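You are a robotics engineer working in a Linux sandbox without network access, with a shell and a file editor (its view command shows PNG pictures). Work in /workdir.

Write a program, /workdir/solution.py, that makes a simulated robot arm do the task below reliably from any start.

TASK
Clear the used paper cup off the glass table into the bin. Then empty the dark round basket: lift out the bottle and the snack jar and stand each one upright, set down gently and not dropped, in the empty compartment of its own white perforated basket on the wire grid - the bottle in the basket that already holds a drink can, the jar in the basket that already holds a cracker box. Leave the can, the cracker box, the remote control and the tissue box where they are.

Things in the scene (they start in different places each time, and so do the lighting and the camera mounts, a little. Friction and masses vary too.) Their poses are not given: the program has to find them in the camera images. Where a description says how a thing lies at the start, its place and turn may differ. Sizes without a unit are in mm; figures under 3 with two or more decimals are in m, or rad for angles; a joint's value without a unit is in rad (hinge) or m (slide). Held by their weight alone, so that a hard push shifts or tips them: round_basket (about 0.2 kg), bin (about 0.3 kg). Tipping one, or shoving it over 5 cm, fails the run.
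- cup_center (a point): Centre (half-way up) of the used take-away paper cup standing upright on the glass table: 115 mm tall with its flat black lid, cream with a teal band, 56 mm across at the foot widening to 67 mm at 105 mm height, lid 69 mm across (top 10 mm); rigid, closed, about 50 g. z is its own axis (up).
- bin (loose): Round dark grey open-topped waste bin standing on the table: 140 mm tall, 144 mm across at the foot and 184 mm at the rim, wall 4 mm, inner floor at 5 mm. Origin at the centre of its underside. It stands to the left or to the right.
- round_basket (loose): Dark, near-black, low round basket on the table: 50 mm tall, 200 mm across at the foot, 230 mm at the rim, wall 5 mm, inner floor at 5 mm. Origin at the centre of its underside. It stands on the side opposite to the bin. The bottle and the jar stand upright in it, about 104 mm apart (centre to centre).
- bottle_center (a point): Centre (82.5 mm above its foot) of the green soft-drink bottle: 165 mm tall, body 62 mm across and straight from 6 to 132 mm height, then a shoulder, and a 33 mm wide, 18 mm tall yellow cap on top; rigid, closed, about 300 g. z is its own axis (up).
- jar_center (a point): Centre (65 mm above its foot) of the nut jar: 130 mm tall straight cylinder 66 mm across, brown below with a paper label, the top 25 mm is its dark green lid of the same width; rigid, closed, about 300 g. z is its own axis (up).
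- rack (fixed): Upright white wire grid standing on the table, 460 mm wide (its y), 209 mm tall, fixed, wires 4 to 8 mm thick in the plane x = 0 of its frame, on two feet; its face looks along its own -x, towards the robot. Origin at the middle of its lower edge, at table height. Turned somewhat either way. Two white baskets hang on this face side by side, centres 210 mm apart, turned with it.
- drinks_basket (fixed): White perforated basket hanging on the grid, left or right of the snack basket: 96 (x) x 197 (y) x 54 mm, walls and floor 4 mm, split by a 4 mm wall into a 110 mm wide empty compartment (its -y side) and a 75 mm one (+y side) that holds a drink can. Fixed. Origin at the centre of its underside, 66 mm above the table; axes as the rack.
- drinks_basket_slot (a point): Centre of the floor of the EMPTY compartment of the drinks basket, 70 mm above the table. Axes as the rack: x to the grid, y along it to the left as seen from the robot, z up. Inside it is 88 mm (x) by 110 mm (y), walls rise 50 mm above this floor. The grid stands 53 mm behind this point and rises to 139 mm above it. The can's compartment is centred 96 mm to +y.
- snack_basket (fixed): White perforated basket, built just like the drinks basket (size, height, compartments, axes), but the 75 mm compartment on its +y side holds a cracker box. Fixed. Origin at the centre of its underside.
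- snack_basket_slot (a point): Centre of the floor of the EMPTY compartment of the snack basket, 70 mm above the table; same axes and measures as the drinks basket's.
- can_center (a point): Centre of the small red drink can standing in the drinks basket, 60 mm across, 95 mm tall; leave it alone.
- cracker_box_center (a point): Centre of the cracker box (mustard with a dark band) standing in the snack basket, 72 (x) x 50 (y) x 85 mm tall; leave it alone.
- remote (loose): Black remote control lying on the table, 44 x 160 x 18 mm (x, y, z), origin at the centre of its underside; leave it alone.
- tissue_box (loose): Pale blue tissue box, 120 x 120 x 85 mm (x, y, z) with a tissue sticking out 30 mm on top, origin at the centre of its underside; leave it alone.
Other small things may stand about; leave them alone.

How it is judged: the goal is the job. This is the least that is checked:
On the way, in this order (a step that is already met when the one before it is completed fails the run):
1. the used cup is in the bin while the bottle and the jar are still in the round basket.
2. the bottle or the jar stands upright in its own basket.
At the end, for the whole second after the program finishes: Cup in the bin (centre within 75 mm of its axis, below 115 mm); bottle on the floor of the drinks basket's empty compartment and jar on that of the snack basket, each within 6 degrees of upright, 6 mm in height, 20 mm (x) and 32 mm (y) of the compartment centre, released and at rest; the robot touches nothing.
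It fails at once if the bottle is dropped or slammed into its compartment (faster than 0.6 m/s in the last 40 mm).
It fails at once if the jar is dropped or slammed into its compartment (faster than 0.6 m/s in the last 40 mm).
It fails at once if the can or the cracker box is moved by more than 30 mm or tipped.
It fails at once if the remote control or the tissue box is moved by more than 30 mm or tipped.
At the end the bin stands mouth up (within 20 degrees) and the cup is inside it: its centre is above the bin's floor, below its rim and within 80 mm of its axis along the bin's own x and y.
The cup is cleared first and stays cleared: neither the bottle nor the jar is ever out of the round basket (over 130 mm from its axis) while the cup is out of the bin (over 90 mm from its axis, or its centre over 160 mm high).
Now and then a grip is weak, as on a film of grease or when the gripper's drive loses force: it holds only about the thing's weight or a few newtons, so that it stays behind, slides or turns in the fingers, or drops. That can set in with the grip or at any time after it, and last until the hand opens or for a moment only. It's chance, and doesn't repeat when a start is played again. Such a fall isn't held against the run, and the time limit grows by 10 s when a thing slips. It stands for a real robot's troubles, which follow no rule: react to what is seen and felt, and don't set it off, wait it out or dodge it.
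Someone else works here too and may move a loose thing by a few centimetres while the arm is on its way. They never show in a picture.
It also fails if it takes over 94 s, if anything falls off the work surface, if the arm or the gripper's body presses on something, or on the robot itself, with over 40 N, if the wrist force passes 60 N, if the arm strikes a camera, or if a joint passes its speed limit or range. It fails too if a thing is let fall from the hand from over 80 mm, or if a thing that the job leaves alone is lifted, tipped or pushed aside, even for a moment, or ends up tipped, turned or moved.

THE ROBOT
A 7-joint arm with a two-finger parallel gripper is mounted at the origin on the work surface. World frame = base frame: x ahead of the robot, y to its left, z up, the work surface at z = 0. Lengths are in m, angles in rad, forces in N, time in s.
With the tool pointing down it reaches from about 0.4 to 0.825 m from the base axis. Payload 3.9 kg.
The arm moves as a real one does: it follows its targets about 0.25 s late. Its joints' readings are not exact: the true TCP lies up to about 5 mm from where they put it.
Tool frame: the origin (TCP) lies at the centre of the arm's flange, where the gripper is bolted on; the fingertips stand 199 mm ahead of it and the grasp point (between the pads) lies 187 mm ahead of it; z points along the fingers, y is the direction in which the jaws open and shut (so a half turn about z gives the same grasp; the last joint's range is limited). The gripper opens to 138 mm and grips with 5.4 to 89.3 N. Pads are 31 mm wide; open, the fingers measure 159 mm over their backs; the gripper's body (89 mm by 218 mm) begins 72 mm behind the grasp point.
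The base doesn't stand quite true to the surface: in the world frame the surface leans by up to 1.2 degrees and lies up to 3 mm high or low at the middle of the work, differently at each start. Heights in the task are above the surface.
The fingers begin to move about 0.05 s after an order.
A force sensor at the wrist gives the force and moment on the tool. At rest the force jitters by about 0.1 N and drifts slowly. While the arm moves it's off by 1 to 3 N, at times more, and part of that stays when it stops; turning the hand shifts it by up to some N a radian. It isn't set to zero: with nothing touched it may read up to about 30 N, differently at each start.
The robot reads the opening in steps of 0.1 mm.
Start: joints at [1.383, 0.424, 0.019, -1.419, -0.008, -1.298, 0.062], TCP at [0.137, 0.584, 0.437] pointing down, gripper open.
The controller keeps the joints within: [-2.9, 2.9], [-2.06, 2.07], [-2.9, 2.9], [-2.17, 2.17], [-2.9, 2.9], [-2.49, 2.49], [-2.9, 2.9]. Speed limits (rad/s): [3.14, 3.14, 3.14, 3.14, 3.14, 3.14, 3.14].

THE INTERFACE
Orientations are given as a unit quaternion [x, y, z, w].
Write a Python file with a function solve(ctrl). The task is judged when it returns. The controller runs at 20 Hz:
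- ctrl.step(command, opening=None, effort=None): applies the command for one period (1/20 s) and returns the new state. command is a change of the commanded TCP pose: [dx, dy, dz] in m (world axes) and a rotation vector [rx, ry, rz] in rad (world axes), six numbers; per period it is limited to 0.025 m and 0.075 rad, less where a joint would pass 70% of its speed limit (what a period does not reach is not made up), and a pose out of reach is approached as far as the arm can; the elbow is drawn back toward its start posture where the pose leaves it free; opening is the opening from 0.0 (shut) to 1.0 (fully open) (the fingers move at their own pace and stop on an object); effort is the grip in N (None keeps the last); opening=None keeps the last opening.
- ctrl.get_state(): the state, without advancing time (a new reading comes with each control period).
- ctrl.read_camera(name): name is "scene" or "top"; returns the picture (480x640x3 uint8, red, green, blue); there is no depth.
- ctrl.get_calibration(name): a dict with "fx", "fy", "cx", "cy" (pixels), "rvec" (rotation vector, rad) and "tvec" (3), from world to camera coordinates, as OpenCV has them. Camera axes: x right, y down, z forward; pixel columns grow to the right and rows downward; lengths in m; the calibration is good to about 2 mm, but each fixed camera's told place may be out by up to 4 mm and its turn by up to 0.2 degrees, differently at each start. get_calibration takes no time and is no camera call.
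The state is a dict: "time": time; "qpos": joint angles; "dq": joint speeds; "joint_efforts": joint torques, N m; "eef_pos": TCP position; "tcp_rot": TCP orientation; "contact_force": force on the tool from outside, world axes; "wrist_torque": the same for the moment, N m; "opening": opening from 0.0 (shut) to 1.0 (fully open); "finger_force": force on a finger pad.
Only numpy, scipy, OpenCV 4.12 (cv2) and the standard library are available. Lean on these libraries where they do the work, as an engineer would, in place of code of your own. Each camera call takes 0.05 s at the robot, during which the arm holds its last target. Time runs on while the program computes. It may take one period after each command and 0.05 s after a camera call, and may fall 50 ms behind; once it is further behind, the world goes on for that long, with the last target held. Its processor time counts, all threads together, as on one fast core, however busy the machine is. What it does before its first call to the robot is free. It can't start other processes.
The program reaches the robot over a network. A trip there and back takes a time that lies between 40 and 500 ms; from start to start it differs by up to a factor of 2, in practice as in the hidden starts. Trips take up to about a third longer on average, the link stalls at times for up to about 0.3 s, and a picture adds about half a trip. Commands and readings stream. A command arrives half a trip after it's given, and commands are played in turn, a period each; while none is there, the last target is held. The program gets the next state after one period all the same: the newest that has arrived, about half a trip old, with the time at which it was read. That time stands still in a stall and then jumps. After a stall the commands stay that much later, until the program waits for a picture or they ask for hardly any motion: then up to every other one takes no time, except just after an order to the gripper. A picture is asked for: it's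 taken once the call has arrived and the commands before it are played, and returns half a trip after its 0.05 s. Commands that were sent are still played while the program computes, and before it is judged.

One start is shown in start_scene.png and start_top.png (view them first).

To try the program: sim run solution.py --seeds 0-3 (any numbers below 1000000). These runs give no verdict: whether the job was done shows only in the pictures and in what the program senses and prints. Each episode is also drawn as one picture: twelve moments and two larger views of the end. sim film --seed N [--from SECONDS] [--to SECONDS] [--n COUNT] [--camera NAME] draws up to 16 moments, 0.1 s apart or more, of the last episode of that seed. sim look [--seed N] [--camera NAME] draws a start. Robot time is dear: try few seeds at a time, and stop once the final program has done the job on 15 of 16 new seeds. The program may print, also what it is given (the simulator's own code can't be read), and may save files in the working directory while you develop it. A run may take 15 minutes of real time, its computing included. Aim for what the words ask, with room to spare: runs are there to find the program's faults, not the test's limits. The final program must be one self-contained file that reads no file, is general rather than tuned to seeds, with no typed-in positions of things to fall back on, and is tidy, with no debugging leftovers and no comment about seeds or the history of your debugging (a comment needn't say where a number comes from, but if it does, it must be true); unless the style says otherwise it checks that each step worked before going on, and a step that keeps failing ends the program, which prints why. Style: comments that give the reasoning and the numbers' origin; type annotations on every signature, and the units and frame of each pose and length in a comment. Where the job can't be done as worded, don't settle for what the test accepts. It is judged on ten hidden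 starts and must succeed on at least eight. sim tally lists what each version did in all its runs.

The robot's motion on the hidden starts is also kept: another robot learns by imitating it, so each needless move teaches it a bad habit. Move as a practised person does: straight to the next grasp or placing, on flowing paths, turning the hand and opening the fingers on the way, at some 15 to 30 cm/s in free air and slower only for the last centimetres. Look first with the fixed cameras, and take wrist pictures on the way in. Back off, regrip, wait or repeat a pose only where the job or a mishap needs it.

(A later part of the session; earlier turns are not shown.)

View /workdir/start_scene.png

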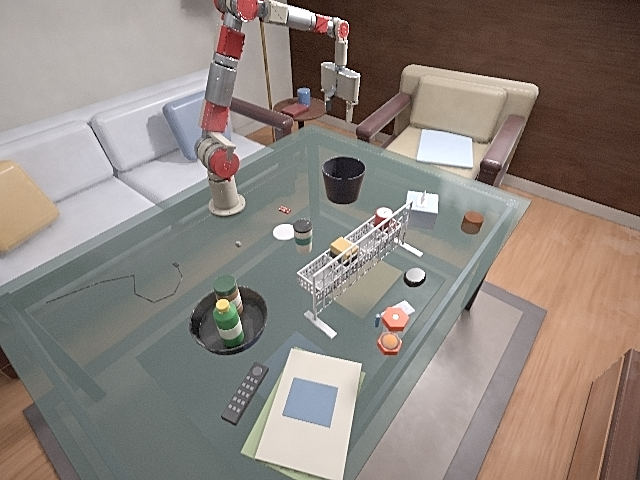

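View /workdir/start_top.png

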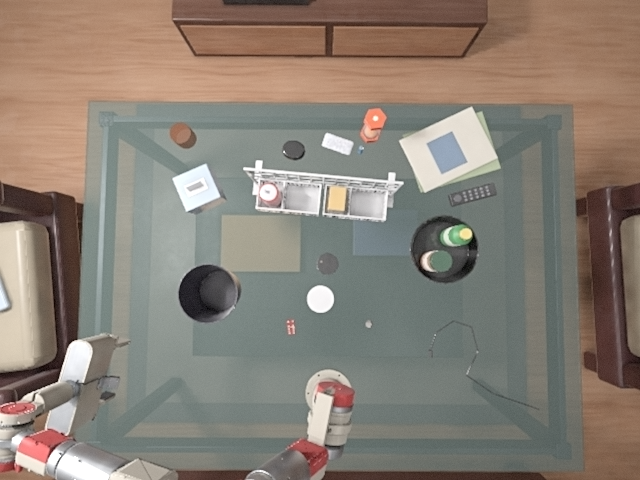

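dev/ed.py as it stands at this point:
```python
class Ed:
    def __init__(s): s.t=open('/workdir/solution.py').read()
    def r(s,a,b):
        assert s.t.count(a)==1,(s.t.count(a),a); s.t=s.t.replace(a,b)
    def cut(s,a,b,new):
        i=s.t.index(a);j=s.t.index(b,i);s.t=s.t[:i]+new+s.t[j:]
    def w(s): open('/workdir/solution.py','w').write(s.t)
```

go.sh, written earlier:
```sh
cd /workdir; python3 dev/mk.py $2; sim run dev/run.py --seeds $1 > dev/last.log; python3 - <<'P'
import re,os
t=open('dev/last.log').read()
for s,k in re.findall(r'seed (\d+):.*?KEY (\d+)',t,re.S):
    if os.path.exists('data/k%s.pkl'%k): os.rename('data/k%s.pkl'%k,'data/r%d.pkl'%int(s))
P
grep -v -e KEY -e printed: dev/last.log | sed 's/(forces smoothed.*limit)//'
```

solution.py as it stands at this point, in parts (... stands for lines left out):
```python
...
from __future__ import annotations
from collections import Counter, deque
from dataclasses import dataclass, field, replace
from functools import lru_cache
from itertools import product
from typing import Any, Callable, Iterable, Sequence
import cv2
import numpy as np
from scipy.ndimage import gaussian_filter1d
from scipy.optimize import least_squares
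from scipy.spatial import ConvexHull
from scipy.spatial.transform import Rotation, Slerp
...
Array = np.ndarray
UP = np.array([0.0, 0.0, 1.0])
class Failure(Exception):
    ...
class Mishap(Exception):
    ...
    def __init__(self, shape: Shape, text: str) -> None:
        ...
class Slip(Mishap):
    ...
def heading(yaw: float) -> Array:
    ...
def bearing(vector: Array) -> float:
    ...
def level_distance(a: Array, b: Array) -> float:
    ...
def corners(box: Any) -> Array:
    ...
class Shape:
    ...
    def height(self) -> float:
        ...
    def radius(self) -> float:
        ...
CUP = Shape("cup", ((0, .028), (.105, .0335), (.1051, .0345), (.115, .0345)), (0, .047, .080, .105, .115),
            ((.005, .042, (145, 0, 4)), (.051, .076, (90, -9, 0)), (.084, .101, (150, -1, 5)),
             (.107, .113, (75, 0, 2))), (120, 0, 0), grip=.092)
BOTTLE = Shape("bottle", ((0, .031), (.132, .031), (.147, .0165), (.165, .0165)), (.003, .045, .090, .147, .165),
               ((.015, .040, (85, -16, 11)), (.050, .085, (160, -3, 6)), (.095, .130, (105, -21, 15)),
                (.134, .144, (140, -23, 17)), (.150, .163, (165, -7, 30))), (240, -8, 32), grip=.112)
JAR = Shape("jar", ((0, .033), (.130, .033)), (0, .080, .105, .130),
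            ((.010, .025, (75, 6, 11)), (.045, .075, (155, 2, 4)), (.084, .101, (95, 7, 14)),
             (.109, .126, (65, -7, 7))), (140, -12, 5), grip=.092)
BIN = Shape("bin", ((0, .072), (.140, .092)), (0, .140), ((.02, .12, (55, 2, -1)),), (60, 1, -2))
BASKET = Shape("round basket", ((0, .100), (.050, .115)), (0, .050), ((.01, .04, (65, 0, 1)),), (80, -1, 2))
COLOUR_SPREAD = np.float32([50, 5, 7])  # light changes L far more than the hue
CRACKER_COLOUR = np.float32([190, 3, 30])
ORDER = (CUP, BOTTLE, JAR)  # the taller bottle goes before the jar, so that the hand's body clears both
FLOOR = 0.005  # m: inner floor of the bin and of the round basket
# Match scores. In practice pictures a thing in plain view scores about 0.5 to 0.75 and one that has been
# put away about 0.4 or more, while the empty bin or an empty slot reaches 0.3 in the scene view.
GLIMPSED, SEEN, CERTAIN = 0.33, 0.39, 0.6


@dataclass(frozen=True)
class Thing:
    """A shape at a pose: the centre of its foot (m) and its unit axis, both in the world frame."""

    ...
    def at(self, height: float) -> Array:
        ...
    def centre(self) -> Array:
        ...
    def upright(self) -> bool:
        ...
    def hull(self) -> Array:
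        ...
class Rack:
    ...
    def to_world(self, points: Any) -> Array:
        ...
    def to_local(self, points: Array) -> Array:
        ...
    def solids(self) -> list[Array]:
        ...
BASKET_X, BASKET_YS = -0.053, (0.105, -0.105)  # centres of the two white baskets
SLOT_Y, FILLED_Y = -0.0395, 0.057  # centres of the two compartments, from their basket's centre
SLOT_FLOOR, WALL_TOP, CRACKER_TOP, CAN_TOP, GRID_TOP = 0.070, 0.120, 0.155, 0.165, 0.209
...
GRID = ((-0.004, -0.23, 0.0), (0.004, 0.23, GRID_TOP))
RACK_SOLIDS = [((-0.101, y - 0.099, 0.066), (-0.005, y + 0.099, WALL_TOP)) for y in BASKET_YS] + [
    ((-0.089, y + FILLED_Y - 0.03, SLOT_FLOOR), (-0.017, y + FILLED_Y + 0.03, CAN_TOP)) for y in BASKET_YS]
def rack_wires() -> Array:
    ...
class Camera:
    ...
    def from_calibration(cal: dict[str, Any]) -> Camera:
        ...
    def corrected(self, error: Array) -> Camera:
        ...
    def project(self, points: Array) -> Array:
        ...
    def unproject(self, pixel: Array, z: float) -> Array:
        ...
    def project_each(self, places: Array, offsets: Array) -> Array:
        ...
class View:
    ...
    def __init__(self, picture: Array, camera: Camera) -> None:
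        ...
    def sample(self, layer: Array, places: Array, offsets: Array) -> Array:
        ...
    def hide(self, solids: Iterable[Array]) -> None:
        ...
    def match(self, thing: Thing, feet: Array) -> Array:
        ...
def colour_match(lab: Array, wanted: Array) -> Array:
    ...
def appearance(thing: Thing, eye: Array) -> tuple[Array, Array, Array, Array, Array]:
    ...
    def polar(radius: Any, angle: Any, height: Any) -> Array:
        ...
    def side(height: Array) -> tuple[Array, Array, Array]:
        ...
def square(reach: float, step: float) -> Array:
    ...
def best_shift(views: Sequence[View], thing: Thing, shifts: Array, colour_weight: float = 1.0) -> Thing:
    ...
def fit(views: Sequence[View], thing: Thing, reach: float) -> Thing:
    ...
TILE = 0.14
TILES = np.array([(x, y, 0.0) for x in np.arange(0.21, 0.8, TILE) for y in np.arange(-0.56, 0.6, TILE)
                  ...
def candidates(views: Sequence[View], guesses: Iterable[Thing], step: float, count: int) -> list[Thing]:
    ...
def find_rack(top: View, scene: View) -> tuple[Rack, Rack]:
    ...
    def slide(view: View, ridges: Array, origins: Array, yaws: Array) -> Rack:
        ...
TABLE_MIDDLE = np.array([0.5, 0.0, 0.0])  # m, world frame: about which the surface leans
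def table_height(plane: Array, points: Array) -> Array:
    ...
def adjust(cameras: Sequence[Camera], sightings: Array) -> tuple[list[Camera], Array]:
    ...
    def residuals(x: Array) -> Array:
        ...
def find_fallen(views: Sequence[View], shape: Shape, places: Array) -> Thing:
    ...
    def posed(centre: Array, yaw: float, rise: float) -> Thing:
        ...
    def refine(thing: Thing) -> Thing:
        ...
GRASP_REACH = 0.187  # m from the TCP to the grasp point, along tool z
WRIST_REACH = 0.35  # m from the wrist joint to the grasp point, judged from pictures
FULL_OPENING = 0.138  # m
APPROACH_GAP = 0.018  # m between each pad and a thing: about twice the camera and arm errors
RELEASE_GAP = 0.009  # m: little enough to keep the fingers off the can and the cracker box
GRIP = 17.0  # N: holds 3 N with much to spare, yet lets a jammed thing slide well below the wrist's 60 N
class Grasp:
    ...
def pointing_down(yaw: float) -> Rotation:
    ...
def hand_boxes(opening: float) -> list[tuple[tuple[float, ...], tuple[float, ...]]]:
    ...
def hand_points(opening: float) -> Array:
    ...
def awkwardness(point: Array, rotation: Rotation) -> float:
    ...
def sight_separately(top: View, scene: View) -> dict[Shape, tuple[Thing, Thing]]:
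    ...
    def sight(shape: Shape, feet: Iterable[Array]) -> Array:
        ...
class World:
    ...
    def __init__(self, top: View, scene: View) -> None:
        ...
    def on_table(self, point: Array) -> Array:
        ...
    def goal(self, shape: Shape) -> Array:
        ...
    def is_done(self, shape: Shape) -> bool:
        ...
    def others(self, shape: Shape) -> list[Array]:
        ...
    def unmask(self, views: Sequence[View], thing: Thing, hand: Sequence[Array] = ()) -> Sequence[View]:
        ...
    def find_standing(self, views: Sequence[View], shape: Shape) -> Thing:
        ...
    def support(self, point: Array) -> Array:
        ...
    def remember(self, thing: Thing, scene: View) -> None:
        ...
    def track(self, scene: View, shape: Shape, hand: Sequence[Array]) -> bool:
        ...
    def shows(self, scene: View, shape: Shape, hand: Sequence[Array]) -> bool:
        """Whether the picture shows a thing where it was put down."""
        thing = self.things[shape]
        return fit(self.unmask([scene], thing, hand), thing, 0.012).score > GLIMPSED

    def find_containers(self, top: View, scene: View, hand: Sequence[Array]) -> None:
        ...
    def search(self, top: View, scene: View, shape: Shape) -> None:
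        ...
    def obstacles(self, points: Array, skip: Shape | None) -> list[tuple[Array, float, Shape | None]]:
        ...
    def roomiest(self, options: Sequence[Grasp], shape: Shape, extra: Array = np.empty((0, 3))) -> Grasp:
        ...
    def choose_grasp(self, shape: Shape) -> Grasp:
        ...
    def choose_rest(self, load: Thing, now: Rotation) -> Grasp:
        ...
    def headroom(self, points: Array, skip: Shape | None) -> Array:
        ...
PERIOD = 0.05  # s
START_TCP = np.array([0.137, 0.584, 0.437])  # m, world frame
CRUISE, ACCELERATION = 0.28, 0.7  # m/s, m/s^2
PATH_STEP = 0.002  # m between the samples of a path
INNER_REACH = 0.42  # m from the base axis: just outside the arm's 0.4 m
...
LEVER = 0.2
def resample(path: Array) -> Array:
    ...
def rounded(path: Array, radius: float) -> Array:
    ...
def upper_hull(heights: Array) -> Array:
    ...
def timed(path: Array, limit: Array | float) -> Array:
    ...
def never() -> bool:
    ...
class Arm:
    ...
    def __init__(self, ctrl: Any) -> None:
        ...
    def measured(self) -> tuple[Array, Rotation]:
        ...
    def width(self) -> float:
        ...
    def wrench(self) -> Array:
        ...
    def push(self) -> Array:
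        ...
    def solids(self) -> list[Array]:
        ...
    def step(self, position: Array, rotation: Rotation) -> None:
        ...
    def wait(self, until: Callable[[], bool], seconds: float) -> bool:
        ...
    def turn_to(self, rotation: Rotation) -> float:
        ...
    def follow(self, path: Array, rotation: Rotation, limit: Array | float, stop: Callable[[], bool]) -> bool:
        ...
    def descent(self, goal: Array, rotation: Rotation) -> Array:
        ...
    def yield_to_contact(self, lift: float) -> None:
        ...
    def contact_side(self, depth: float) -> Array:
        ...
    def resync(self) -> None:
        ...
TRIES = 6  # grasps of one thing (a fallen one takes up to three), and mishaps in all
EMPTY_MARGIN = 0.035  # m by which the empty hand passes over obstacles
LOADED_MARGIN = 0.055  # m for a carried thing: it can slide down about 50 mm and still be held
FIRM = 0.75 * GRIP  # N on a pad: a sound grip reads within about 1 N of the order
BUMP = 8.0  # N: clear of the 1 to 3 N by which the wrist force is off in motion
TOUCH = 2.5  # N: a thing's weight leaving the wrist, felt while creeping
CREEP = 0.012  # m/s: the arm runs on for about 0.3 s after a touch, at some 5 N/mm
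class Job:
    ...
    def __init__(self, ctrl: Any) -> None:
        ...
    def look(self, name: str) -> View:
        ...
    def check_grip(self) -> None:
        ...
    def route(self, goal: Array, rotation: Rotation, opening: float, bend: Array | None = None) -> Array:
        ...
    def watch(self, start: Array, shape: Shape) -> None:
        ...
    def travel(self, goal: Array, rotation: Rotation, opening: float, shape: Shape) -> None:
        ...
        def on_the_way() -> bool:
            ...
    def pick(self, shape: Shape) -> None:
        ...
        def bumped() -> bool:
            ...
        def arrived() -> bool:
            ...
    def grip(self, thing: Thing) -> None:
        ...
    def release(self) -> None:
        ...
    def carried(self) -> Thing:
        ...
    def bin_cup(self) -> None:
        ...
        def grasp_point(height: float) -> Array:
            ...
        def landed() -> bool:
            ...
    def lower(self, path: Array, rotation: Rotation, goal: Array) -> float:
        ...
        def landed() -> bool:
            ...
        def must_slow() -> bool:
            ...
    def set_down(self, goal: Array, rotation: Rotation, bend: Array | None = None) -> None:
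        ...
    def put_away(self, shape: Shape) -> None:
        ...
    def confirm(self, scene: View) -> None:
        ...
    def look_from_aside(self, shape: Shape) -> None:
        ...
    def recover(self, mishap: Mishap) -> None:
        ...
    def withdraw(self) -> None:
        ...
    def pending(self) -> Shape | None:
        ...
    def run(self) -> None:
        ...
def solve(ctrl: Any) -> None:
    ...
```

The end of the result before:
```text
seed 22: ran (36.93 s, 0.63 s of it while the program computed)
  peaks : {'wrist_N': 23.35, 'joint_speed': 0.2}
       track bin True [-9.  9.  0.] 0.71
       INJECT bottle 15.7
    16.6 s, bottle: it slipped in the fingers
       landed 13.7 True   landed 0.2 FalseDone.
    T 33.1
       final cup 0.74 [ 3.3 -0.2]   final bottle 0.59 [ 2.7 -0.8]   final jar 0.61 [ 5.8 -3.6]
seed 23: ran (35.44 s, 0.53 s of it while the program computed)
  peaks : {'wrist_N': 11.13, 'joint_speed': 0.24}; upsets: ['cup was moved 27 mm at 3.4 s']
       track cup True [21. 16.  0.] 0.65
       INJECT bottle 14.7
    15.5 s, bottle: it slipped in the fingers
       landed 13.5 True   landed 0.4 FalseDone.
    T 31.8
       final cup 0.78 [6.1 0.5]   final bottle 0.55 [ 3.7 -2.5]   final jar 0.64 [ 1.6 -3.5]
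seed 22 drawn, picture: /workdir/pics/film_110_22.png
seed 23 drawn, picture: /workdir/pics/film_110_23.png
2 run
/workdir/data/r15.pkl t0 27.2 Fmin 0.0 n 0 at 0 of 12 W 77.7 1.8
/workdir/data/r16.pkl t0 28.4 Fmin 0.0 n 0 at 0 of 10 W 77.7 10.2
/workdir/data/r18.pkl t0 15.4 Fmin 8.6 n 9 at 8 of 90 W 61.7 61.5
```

```bash
cd /workdir; python3 -m pyflakes solution.py 2>/dev/null; for n in $(grep -oP '^(def|class) \K\w+|^    def \K\w+|^[A-Z_]+(?= =)' solution.py); do c=$(grep -cw $n solution.py); [ $c -lt 2 ] && echo unused $n; done; sim run solution.py --seeds 500-507 | sed 's/(forces smoothed.*limit)//' | tee dev/f1.log;  sim run solution.py --seeds 508-515 | sed 's/(forces smoothed.*limit)//' | tee dev/f2.log
cat > dev/ends.py <<'E'
import re,cv2,numpy as np,sys
F=re.findall(r'seed (\d+) drawn, picture: (\S+)',''.join(open(f).read() for f in sys.argv[1:]))
for j in range(0,len(F),8):
    T=[]
    for s,f in F[j:j+8]:
        im=cv2.imread(f);t=np.hstack([cv2.resize(im[815:1015,140:460],None,fx=1.5,fy=1.5,interpolation=2),cv2.resize(im[800:1000,770:1050],None,fx=1.5,fy=1.5,interpolation=2)]);cv2.putText(t,s,(5,22),0,.8,(0,255,255),2);T.append(t)
    cv2.imwrite(f'/workdir/dev/e{j//8}.png',np.vstack([np.hstack(T[k:k+2]) for k in range(0,len(T),2)]))
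E
python3 dev/ends.py dev/f1.log dev/f2.log
```

View /workdir/dev/e0.png

View /workdir/dev/e1.png

```text
seed 500: ran (34.98 s, 0.65 s of it while the program computed)
  peaks : {'wrist_N': 13.52, 'joint_speed': 0.32}; upsets: ['cup was moved 22 mm at 4.8 s']
  printed:
    Done.
seed 501: ran (32.38 s, 0.65 s of it while the program computed)
  peaks : {'wrist_N': 18.94, 'joint_speed': 0.21}
  printed:
    Done.
seed 502: ran (42.55 s, 2.33 s of it while the program computed)
  peaks : {'wrist_N': 17.93, 'joint_speed': 0.33}; upsets: ['cup was moved 20 mm at 4.0 s']
  printed:
    15.1 s, cup: it is not to be seen where it was put
    Done.
seed 503: ran (33.12 s, 0.58 s of it while the program computed)
  peaks : {'wrist_N': 13.39, 'joint_speed': 0.21}
  printed:
    Done.
seed 504: ran (31.25 s, 0.62 s of it while the program computed)
  peaks : {'wrist_N': 13.96, 'joint_speed': 0.21}
  printed:
    Done.
seed 505: ran (35.11 s, 0.57 s of it while the program computed)
  peaks : {'wrist_N': 15.27, 'joint_speed': 0.22}
  printed:
    Done.
seed 506: ran (33.39 s, 0.55 s of it while the program computed)
  peaks : {'wrist_N': 19.28, 'joint_speed': 0.25}; upsets: ['cup was moved 34 mm at 3.5 s']
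  printed:
    Done.
seed 507: ran (32.34 s, 0.52 s of it while the program computed)
  peaks : {'wrist_N': 21.46, 'joint_speed': 0.22}
  printed:
    Done.
seed 500 drawn, picture: /workdir/pics/film_118_500.png
seed 501 drawn, picture: /workdir/pics/film_118_501.png
seed 502 drawn, picture: /workdir/pics/film_118_502.png
seed 503 drawn, picture: /workdir/pics/film_118_503.png
seed 504 drawn, picture: /workdir/pics/film_118_504.png
seed 505 drawn, picture: /workdir/pics/film_118_505.png
seed 506 drawn, picture: /workdir/pics/film_118_506.png
seed 507 drawn, picture: /workdir/pics/film_118_507.png
8 run
seed 508: ran (30.98 s, 0.69 s of it while the program computed)
  peaks : {'wrist_N': 12.78, 'joint_speed': 0.22}; upsets: ['cup was moved 34 mm at 4.1 s']
  printed:
    Done.
seed 509: ran (31.71 s, 0.56 s of it while the program computed)
  peaks : {'wrist_N': 16.16, 'joint_speed': 0.21}
  printed:
    Done.
seed 510: ran (30.3 s, 0.57 s of it while the program computed)
  peaks : {'wrist_N': 10.99, 'joint_speed': 0.21}
  printed:
    Done.
seed 511: ran (36.53 s, 0.65 s of it while the program computed)
  peaks : {'wrist_N': 19.74, 'joint_speed': 0.22}
  printed:
    Done.
seed 512: ran (30.16 s, 0.75 s of it while the program computed)
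  peaks : {'wrist_N': 8.19, 'joint_speed': 0.21}
  printed:
    Done.
seed 513: ran (43.93 s, 2.16 s of it while the program computed)
  peaks : {'wrist_N': 12.6, 'joint_speed': 0.29}; upsets: ['cup was moved 31 mm at 4.3 s']
  printed:
    14.5 s, cup: it is not to be seen where it was put
    Done.
seed 514: ran (32.73 s, 0.62 s of it while the program computed)
  peaks : {'wrist_N': 15.89, 'joint_speed': 0.28}
  printed:
    Done.
seed 515: ran (32.92 s, 0.53 s of it while the program computed)
  peaks : {'wrist_N': 16.68, 'joint_speed': 0.22}
  printed:
    Done.
seed 508 drawn, picture: /workdir/pics/film_126_508.png
seed 509 drawn, picture: /workdir/pics/film_126_509.png
seed 510 drawn, picture: /workdir/pics/film_126_510.png
seed 511 drawn, picture: /workdir/pics/film_126_511.png
seed 512 drawn, picture: /workdir/pics/film_126_512.png
seed 513 drawn, picture: /workdir/pics/film_126_513.png
seed 514 drawn, picture: /workdir/pics/film_126_514.png
seed 515 drawn, picture: /workdir/pics/film_126_515.png
8 run
```

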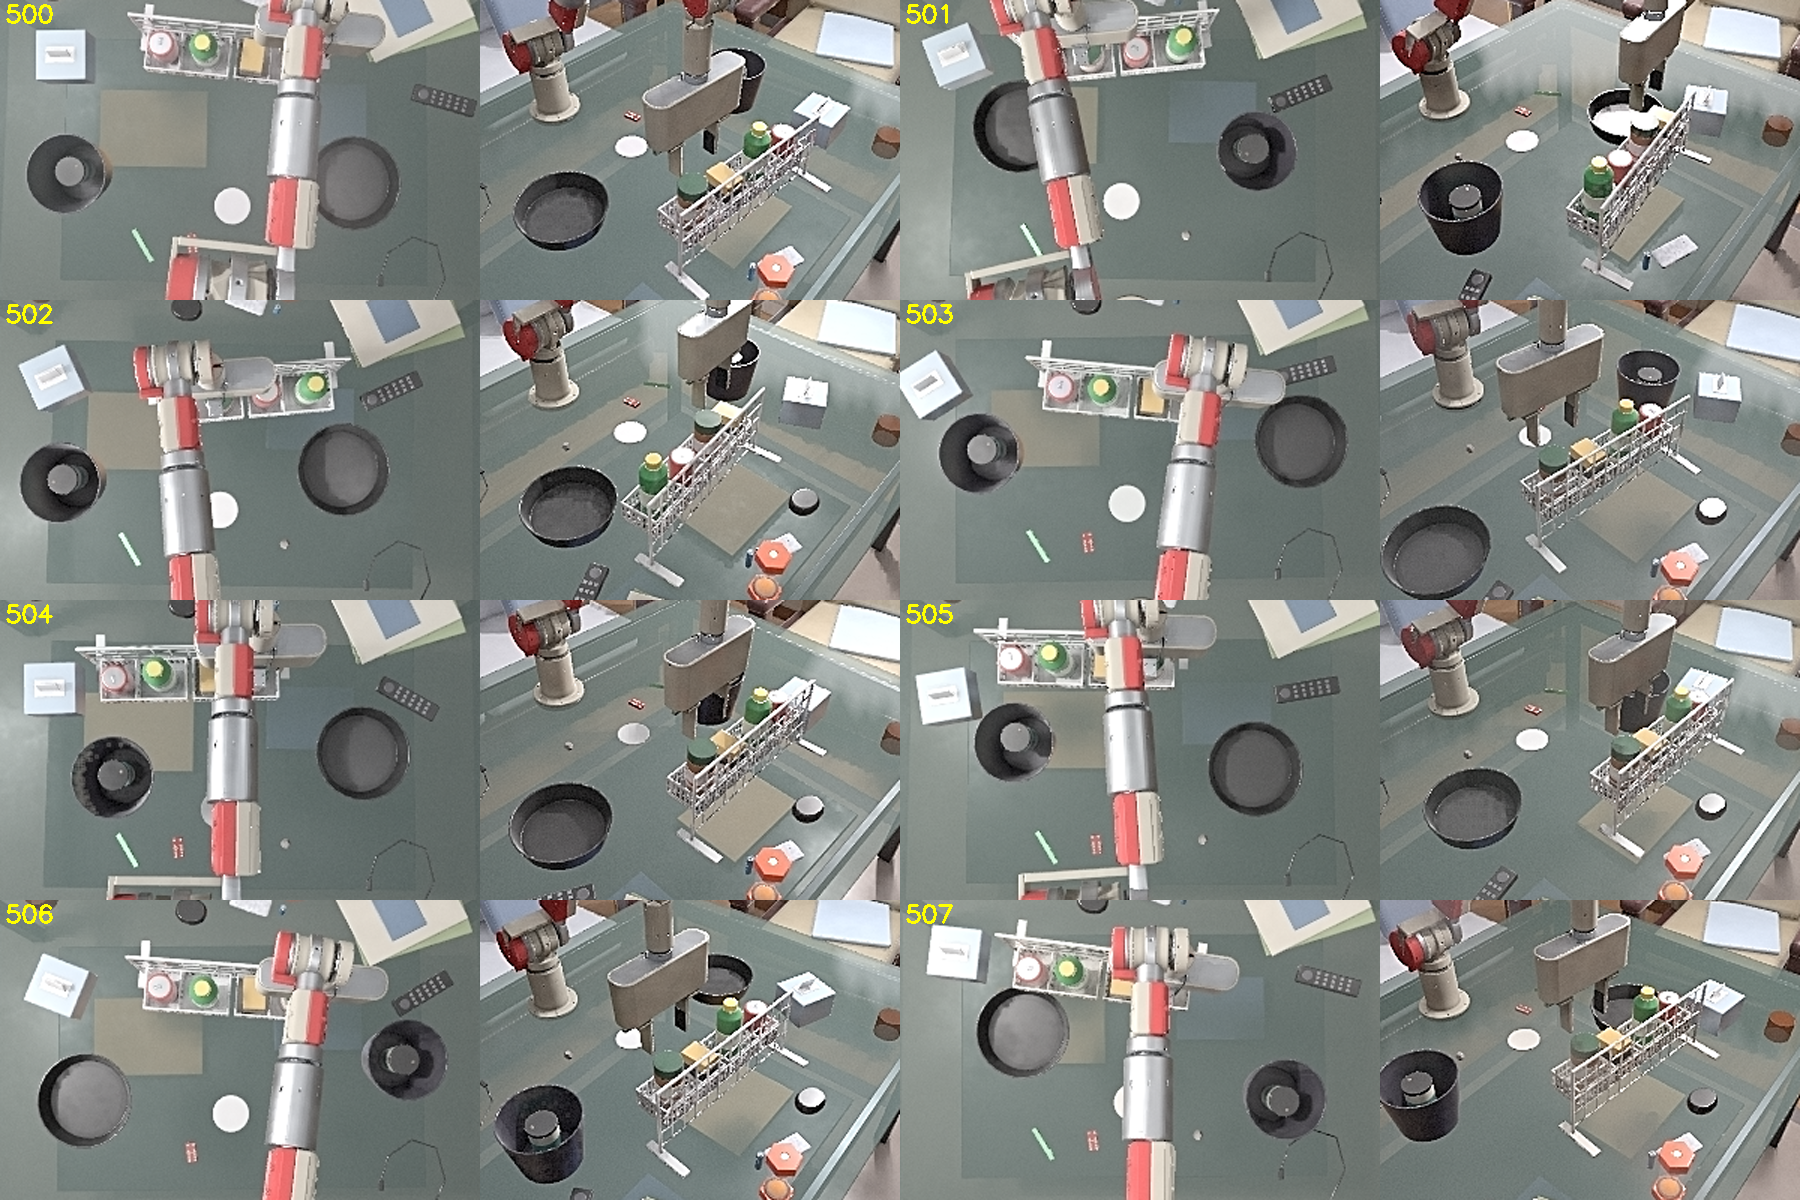

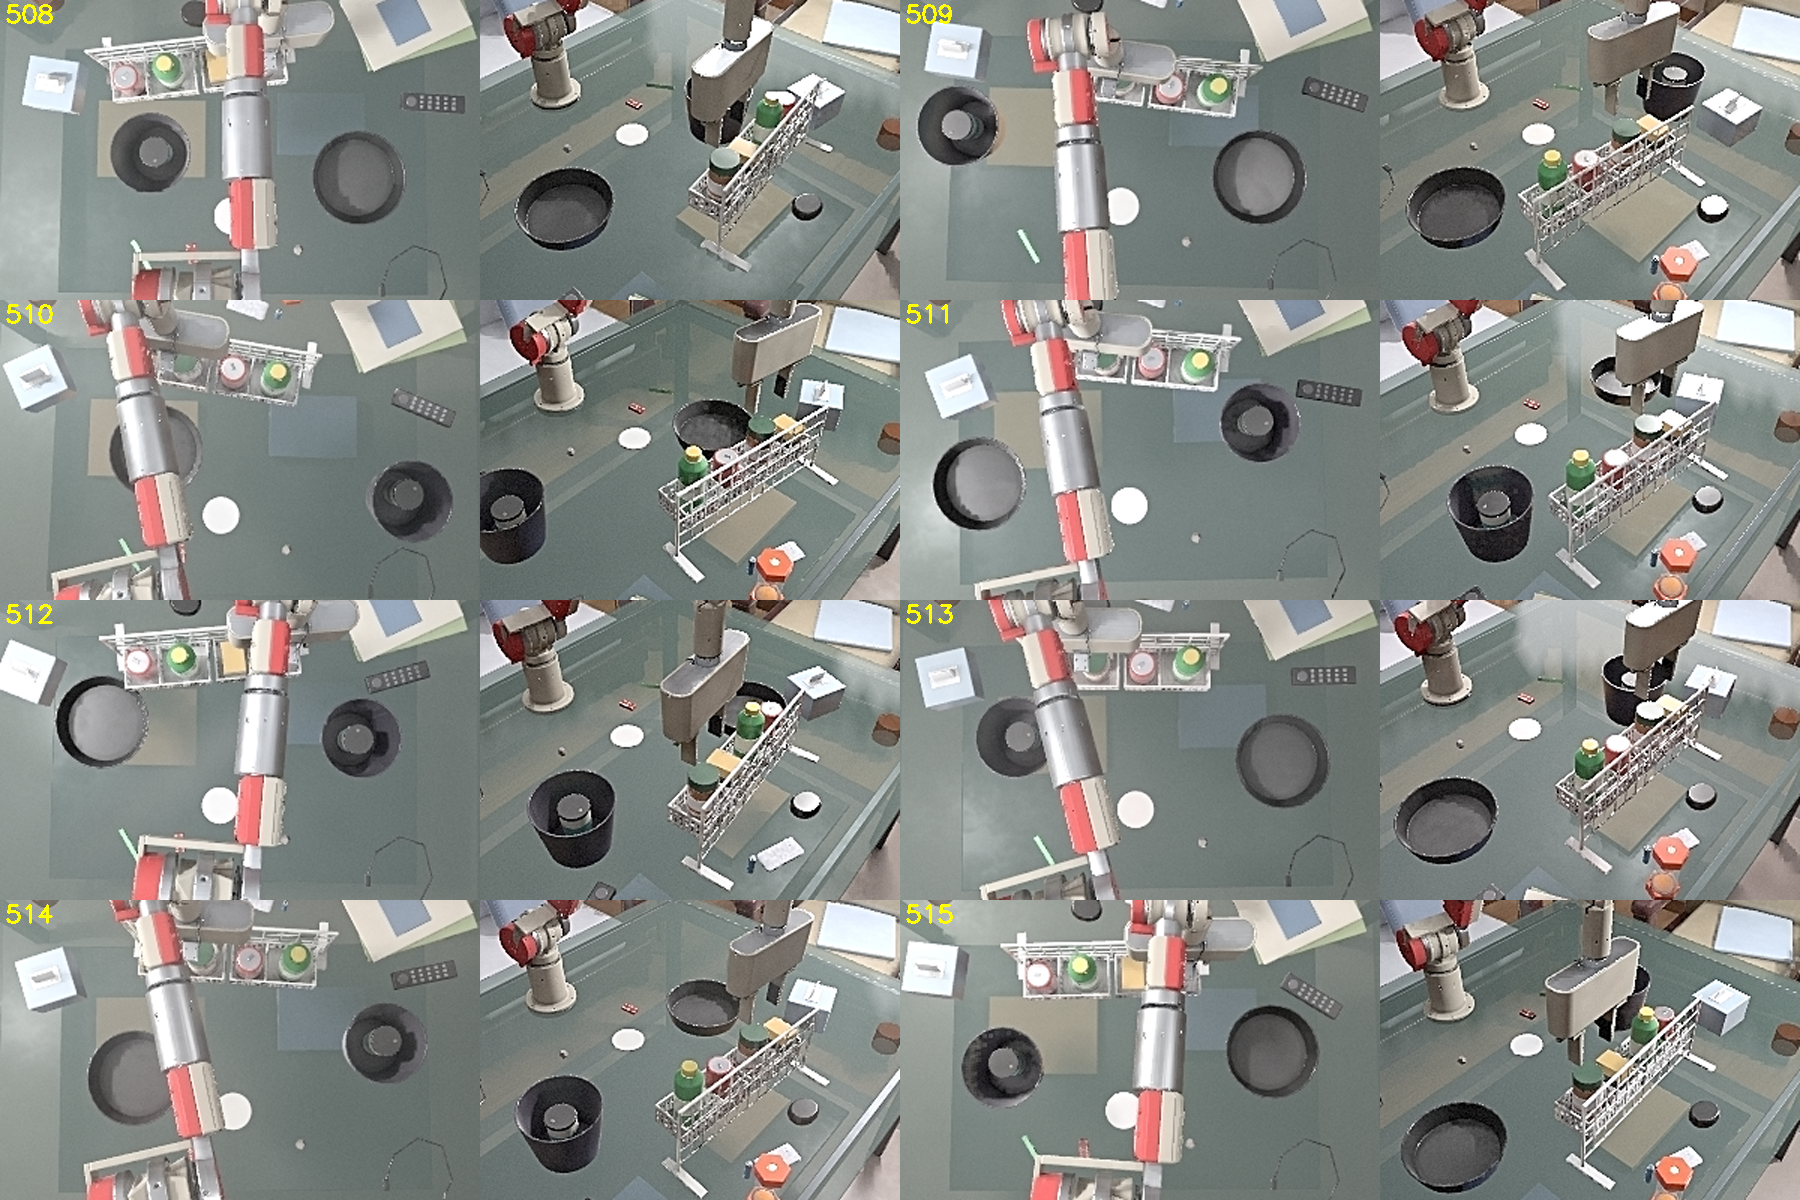

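```bash
cd /workdir; bash dev/go.sh 502,513 | grep -v drawn; cat > dev/a6.py <<'E'
import sys;sys.path.insert(0,'/workdir')
from solution import *
import pickle,glob
g=lambda s:s['eef_pos']+Rotation.from_quat(s['tcp_rot']).apply([0,0,.187])
def sc(w,v,sh,r,hand=()):
    t=Thing(sh,w.goal(sh));f=fit(w.unmask([v],t,hand),t,r);return v.match(f,f.foot[None]).ravel().round(2)
E={}
for f in glob.glob('data/s*.pkl'):
    d=pickle.load(open(f,'rb'));V=[View(d[c],Camera.from_calibration(d[c+'_cal'])) for c in('top','scene')];w=World(*V)
    for sh in ORDER: E.setdefault(sh.name,[]).append(np.r_[sc(w,V[1],sh,.012),sc(w,V[0],sh,.012)])
for k,v in E.items(): v=np.array(v);print('empty',k,np.percentile(v,[50,95,100],axis=0).round(2).tolist(),'sum',(v[:,0]+v[:,1]).max().round(2),(v[:,2]+v[:,3]).max().round(2))
for i in (502,513,8,9,10,11,13,17,18,19,20,21,22,23):
    d=pickle.load(open(f'data/r{i}.pkl','rb'));P=d['P'];w=World(*[View(P[k][1],Camera.from_calibration(d['cal'][n])) for k,n in enumerate(('top','scene'))])
    def at(k,sh):
        n,im,st,j=P[k];q=Rotation.from_quat(st['tcp_rot']);return sc(w,View(im,w.cameras[n]),sh,.012,[g(st)+q.apply(corners(b)) for b in hand_boxes(st['opening']*.138)] if n=='scene' else ())
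    k=max(j for j,p in enumerate(P) if p[0]=='top');print(i,'cup',at(4,CUP),'top',at(k,CUP),'jar',at(k-1,JAR),'bottle',at(k-1,BOTTLE))
E
python3 dev/a6.py
```

```text
seed 502: ran (47.04 s, 2.11 s of it while the program computed)
  peaks : {'wrist_N': 19.45, 'joint_speed': 0.33}; upsets: ['cup was moved 20 mm at 3.6 s']
       track cup True [ -1. -21.   0.] 0.66
    14.7 s, cup: it is not to be seen where it was put
       t   search cup [388. 389.  64.] [0. 0. 1.] 0.51
       landed -1.3 False   landed 4.1 TrueDone.
    T 43.1
       final cup 0.68 [11.6 -4. ]   final bottle 0.63 [ 2.8 -4.3]   final jar 0.66 [ 1.6 -3.5]
seed 513: ran (35.46 s, 0.49 s of it while the program computed)
  peaks : {'wrist_N': 11.48, 'joint_speed': 0.29}; upsets: ['cup was moved 31 mm at 4.2 s']
       track cup True [-29.   3.   0.] 0.62
       landed 2.7 False   landed 3.7 FalseDone.
    T 31.7
       final cup 0.66 [ 2.1 -3.2]   final bottle 0.55 [ 2.8 -3.9]   final jar 0.6 [-1.8 -6.1]
2 run
empty cup [[0.03, 0.16, 0.04, 0.34], [0.07, 0.25, 0.06, 0.4], [0.08, 0.28, 0.07, 0.43]] sum 0.32 0.46
empty bottle [[0.05, 0.1, 0.07, 0.06], [0.08, 0.12, 0.12, 0.08], [0.09, 0.14, 0.15, 0.09]] sum 0.19 0.21
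empty jar [[0.06, 0.17, 0.1, 0.11], [0.11, 0.21, 0.15, 0.14], [0.14, 0.22, 0.16, 0.16]] sum 0.28 0.28
502 cup [0.17 0.14] top [0.27 0.4 ] jar [0.16 0.25] bottle [0.22 0.3 ]
513 cup [0.17 0.16] top [0.24 0.43] jar [0.19 0.17] bottle [0.19 0.26]
8 cup [0.19 0.35] top [0.18 0.41] jar [0.13 0.37] bottle [0.13 0.28]
9 cup [0.19 0.29] top [0.31 0.45] jar [0.2  0.29] bottle [0.22 0.26]
10 cup [0.18 0.36] top [0.19 0.39] jar [0.17 0.29] bottle [0.19 0.22]
11 cup [0.21 0.34] top [0.27 0.43] jar [0.17 0.36] bottle [0.19 0.27]
13 cup [0.17 0.3 ] top [0.29 0.47] jar [0.18 0.31] bottle [0.22 0.26]
17 cup [0.21 0.35] top [0.19 0.44] jar [0.16 0.21] bottle [0.24 0.31]
18 cup [0.13 0.31] top [0.29 0.44] jar [0.19 0.33] bottle [0.19 0.27]
19 cup [0.16 0.28] top [0.21 0.44] jar [0.15 0.33] bottle [0.18 0.29]
20 cup [0.14 0.26] top [0.28 0.44] jar [0.21 0.28] bottle [0.24 0.29]
21 cup [0.24 0.37] top [0.27 0.43] jar [0.17 0.26] bottle [0.2  0.26]
22 cup [0.18 0.2 ] top [0.3  0.44] jar [0.18 0.19] bottle [0.21 0.19]
23 cup [0.18 0.35] top [0.31 0.47] jar [0.2  0.22] bottle [0.22 0.25]
```

```bash
cd /workdir/dev; python3 - <<'E'
from ed import *
e=Ed()
e.r('''        return fit(self.unmask([scene], thing, hand), thing, 0.012).score > GLIMPSED
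''','''        seen = fit(self.unmask([scene], thing, hand), thing, 0.012)
        outline, colour = scene.match(seen, seen.foot[None])[:, 0]
        # Glare can turn a lid white, so the outline counts double. Practice pictures then give at most
        # 0.42 for the empty bin or an empty slot, and 0.48 or more for a filled one.
        return bool(2 * outline + colour > 0.44)
''')
e.cut("# Match scores.","GLIMPSED, SEEN","# Match scores. In practice pictures a thing in plain view scores about 0.5 to 0.75, a half-hidden one\n# about 0.4, and the empty bin, taken for a cup, up to 0.38.\n")
e.w()
E
cd ..; sim run solution.py --seeds 502 | grep -v drawn | sed 's/(forces smoothed.*limit)//'; sim run solution.py --seeds 600-607 > dev/f1.log;  sim run solution.py --seeds 608-615 > dev/f2.log; cat dev/f1.log dev/f2.log | grep -v -e drawn -e printed | sed 's/(forces smoothed.*limit)//'; python3 dev/ends.py dev/f1.log dev/f2.log
```

View /workdir/dev/e0.png

View /workdir/dev/e1.png

```text
seed 502: ran (32.05 s, 0.38 s of it while the program computed)
  peaks : {'wrist_N': 15.19, 'joint_speed': 0.33}; upsets: ['cup was moved 20 mm at 3.5 s']
  printed:
    Done.
1 run
seed 600: ran (31.05 s, 0.57 s of it while the program computed)
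  peaks : {'wrist_N': 10.61, 'joint_speed': 0.35}
    Done.
seed 601: ran (32.46 s, 0.71 s of it while the program computed)
  peaks : {'wrist_N': 17.04, 'joint_speed': 0.22}
    Done.
seed 602: ran (31.3 s, 0.53 s of it while the program computed)
  peaks : {'wrist_N': 13.84, 'joint_speed': 0.21}
    Done.
seed 603: ran (32.03 s, 0.5 s of it while the program computed)
  peaks : {'wrist_N': 12.19, 'joint_speed': 0.27}
    Done.
seed 604: ran (33.75 s, 0.6 s of it while the program computed)
  peaks : {'wrist_N': 17.43, 'joint_speed': 0.2}; upsets: ['cup was moved 19 mm at 4.6 s']
    Done.
seed 605: ran (31.66 s, 0.76 s of it while the program computed)
  peaks : {'wrist_N': 18.74, 'joint_speed': 0.22}
    Done.
seed 606: ran (32.03 s, 0.55 s of it while the program computed)
  peaks : {'wrist_N': 18.01, 'joint_speed': 0.22}; upsets: ['cup was moved 31 mm at 3.5 s']
    Done.
seed 607: ran (35.44 s, 0.5 s of it while the program computed)
  peaks : {'wrist_N': 19.11, 'joint_speed': 0.24}; upsets: ['cup was moved 21 mm at 4.0 s']
    Done.
8 run
seed 608: ran (29.72 s, 0.6 s of it while the program computed)
  peaks : {'wrist_N': 13.88, 'joint_speed': 0.36}; upsets: ['cup was moved 16 mm at 3.7 s']
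    Done.
seed 609: ran (31.73 s, 0.69 s of it while the program computed)
  peaks : {'wrist_N': 12.49, 'joint_speed': 0.22}; upsets: ['cup was moved 28 mm at 3.5 s']
    Done.
seed 610: ran (32.49 s, 0.59 s of it while the program computed)
  peaks : {'wrist_N': 20.89, 'joint_speed': 0.23}
    Done.
seed 611: ran (31.27 s, 0.77 s of it while the program computed)
  peaks : {'wrist_N': 13.77, 'joint_speed': 0.22}
    Done.
seed 612: ran (33.75 s, 0.76 s of it while the program computed)
  peaks : {'wrist_N': 12.33, 'joint_speed': 0.24}
    Done.
seed 613: ran (33.11 s, 0.74 s of it while the program computed)
  peaks : {'wrist_N': 18.88, 'joint_speed': 0.26}
    Done.
seed 614: ran (34.2 s, 1.03 s of it while the program computed)
  peaks : {'wrist_N': 13.23, 'joint_speed': 0.22}
    Done.
seed 615: ran (32.98 s, 0.68 s of it while the program computed)
  peaks : {'wrist_N': 10.36, 'joint_speed': 0.27}; upsets: ['cup was moved 25 mm at 4.3 s']
    Done.
8 run
```

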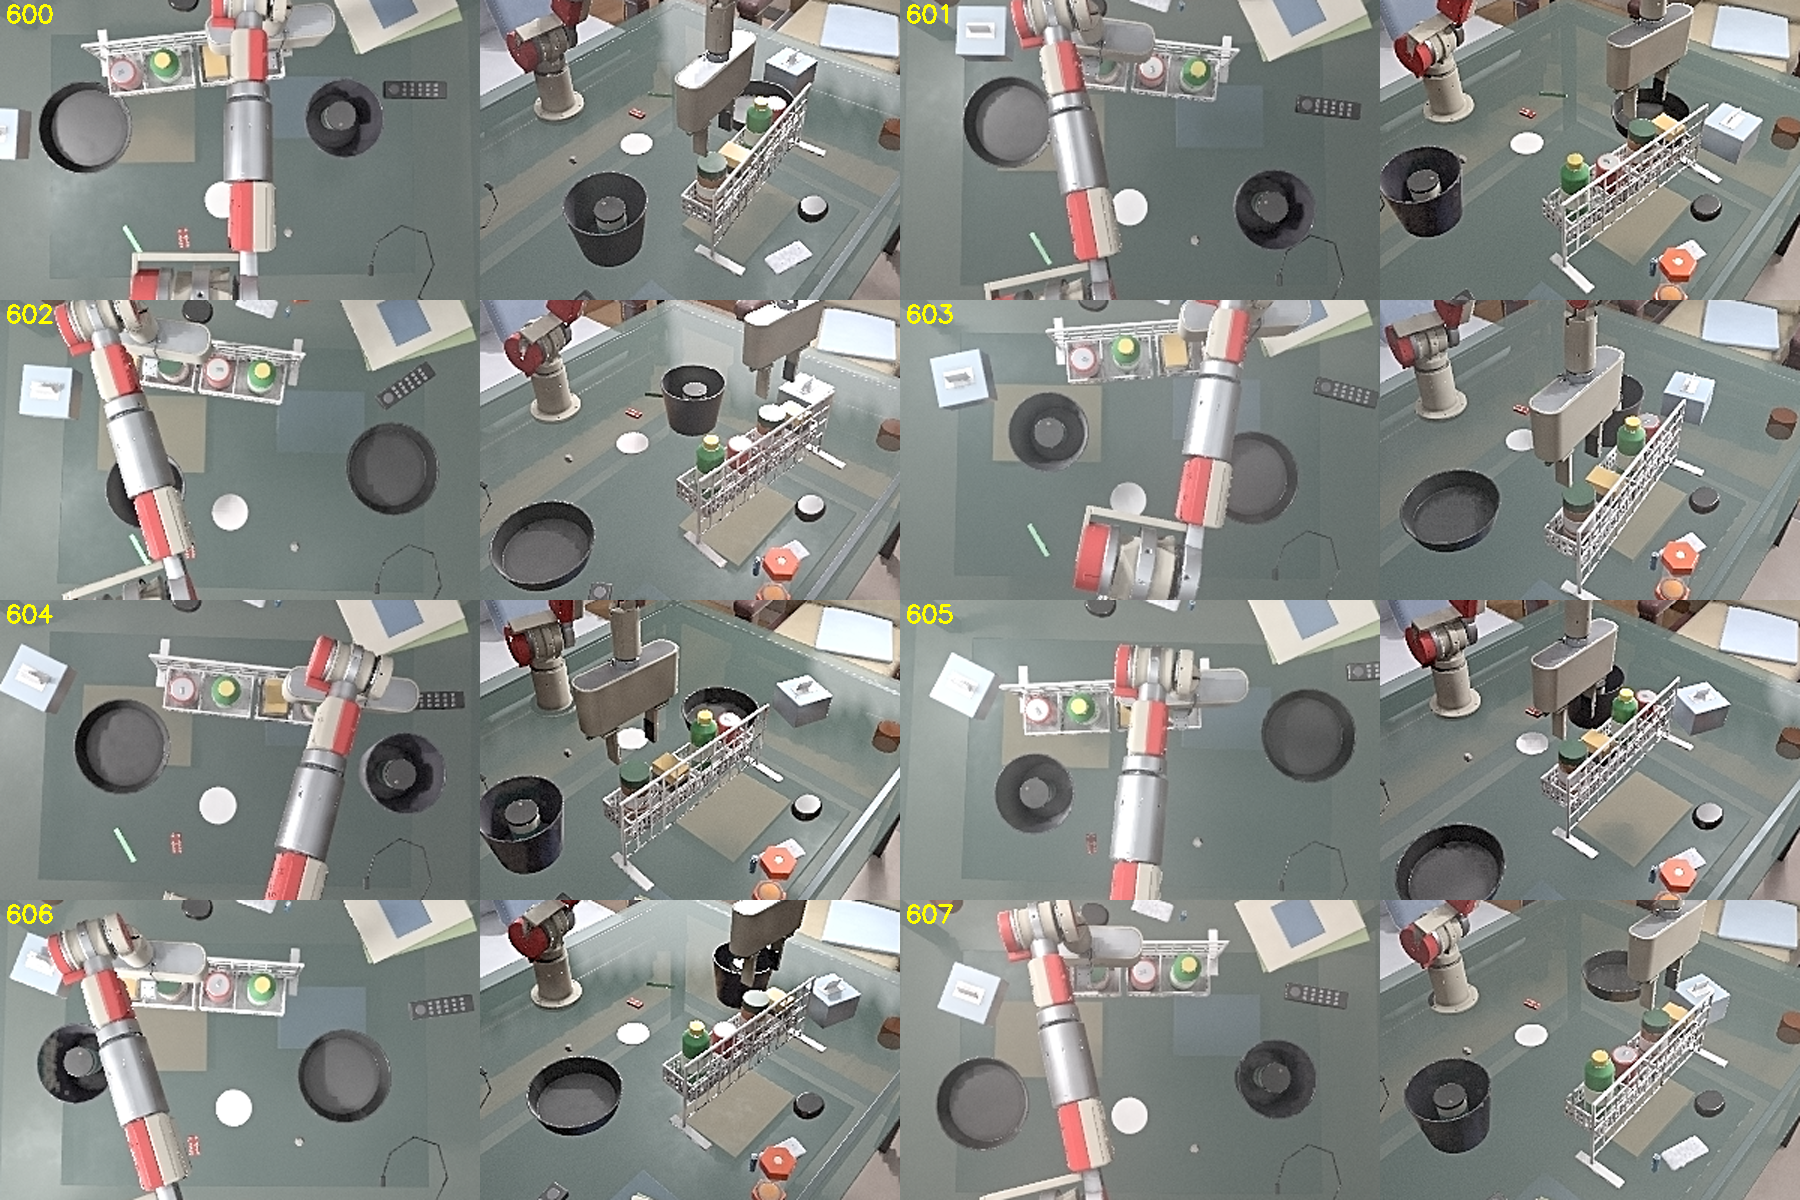

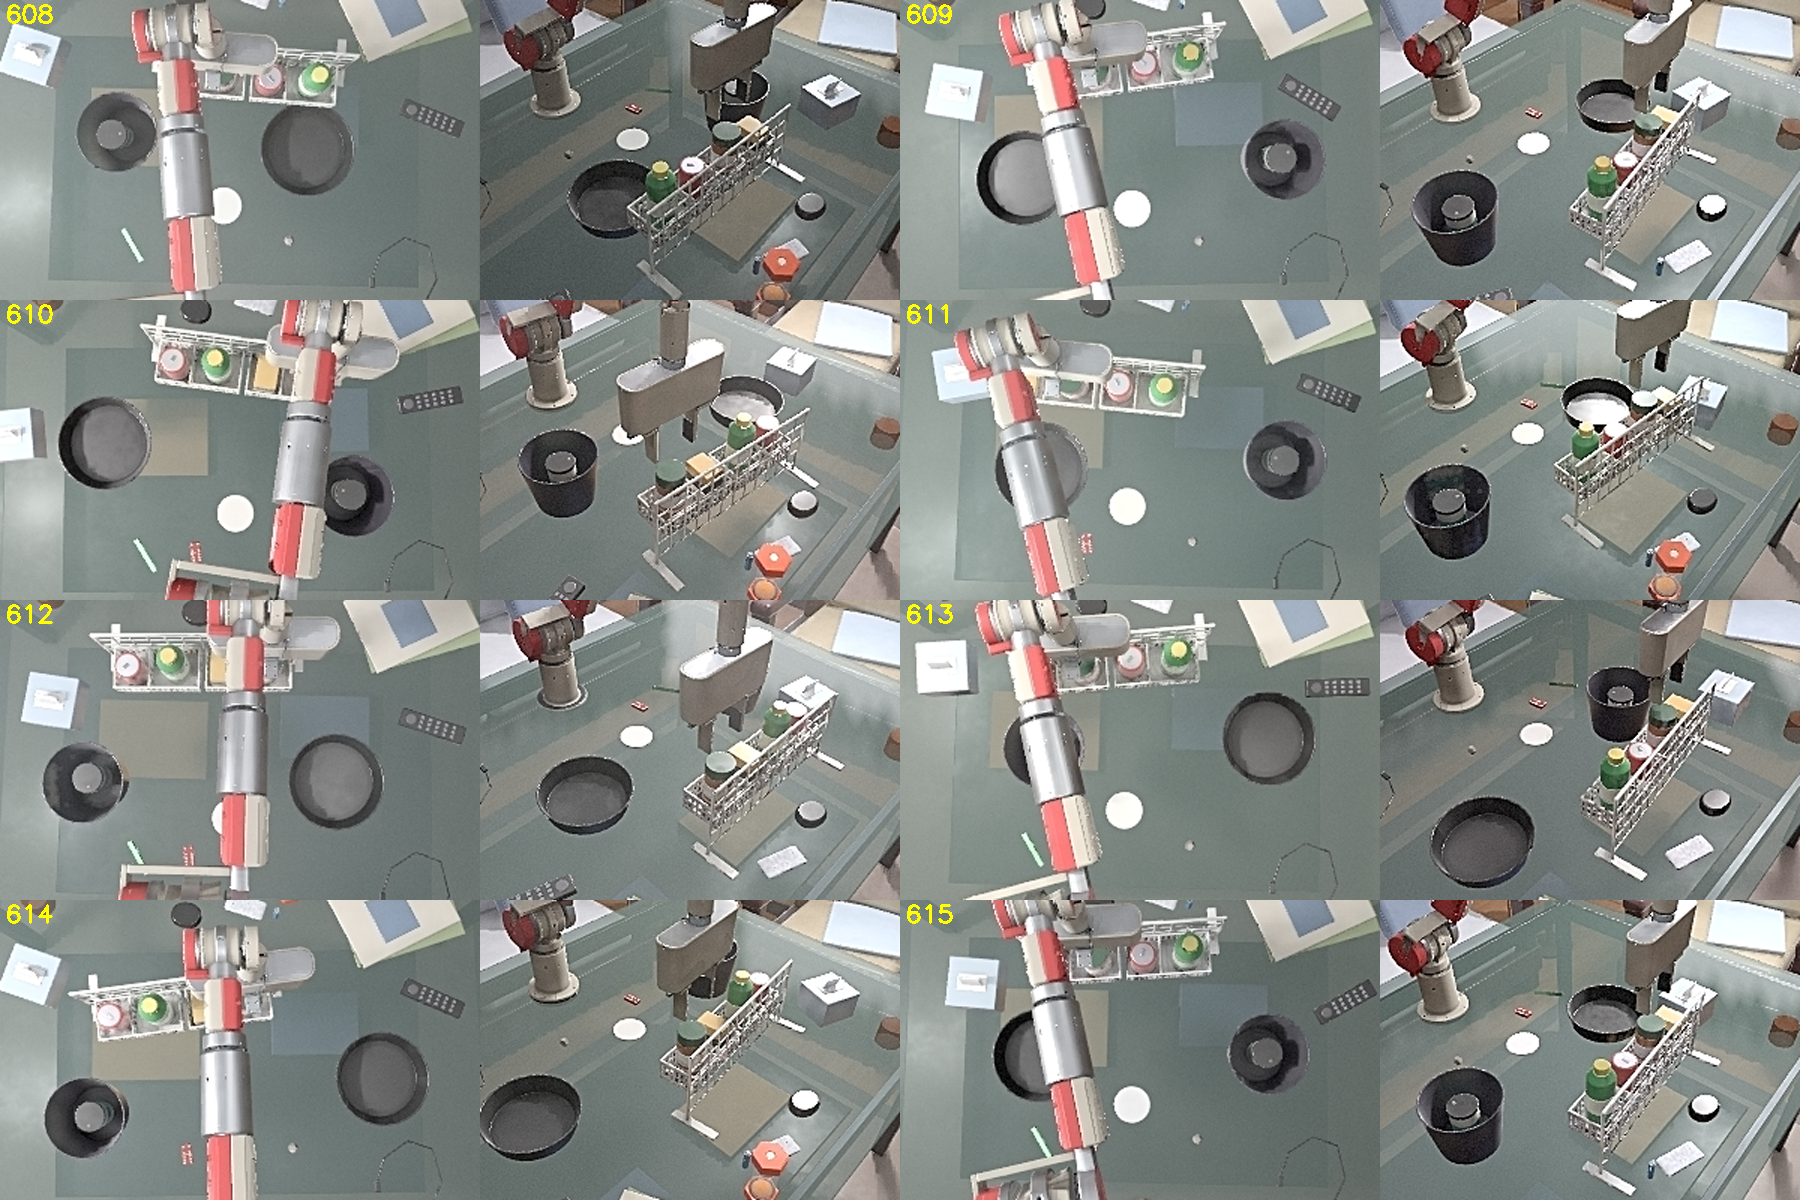

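```bash
cd /workdir; sim tally | cut -c1-220; grep -n -i -E "seed|open\(|pickle|print\(" solution.py; wc -l solution.py
```

```text
versions 1-9: 93 runs
version 10, dev/run.py: 1 runs, on seeds 1; peak wrist force 13 N, highest fall 109 mm, largest shift of a thing to be left alone 0 mm
version 11, dev/run.py: 4 runs, on seeds 3-6; peak wrist force 27 N, highest fall 159 mm, largest shift of a thing to be left alone 3 mm
version 12, dev/run.py: 2 runs, on seeds 7,12; peak wrist force 34 N, highest fall 64 mm, largest shift of a thing to be left alone 0 mm
version 13, dev/run.py: 3 runs, on seeds 14-16; peak wrist force 35 N, highest fall 93 mm, largest shift of a thing to be left alone 0 mm
version 14, dev/run.py: 2 runs, on seeds 7,12; peak wrist force 37 N, highest fall 6 mm, largest shift of a thing to be left alone 0 mm
version 15, dev/run.py: 1 runs, on seeds 7; peak wrist force 32 N, highest fall 2 mm, largest shift of a thing to be left alone 0 mm
version 16, dev/run.py: 1 runs, on seeds 22; peak wrist force 26 N, highest fall 7 mm, largest shift of a thing to be left alone 0 mm
version 17, dev/run.py: 1 runs, on seeds 5; peak wrist force 28 N, highest fall 159 mm, largest shift of a thing to be left alone 0 mm
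version 18, dev/run.py: 2 runs, on seeds 22-23; peak wrist force 23 N, highest fall 7 mm, largest shift of a thing to be left alone 0 mm
version 19, solution.py: 16 runs, on seeds 500-515; peak wrist force 22 N, highest fall 12 mm, largest shift of a thing to be left alone 0 mm
version 20, dev/run.py: 2 runs, on seeds 502,513; peak wrist force 19 N, highest fall 7 mm, largest shift of a thing to be left alone 0 mm
version 21, solution.py as it stands: 17 runs, on seeds 502,600-615; peak wrist force 21 N, highest fall 10 mm, largest shift of a thing to be left alone 0 mm
1007:            print(f"{arm.state['time']:.1f} s, {thing.shape.name}: the grip is weak")
1097:            print(f"{arm.state['time']:.1f} s, {shape.name}: it met a rim")
1192:                print(f"{self.arm.state['time']:.1f} s, {mishap}")
1200:        print("Done.")
1202:        print(f"Stopped: {failure}.")
1202 solution.py
```

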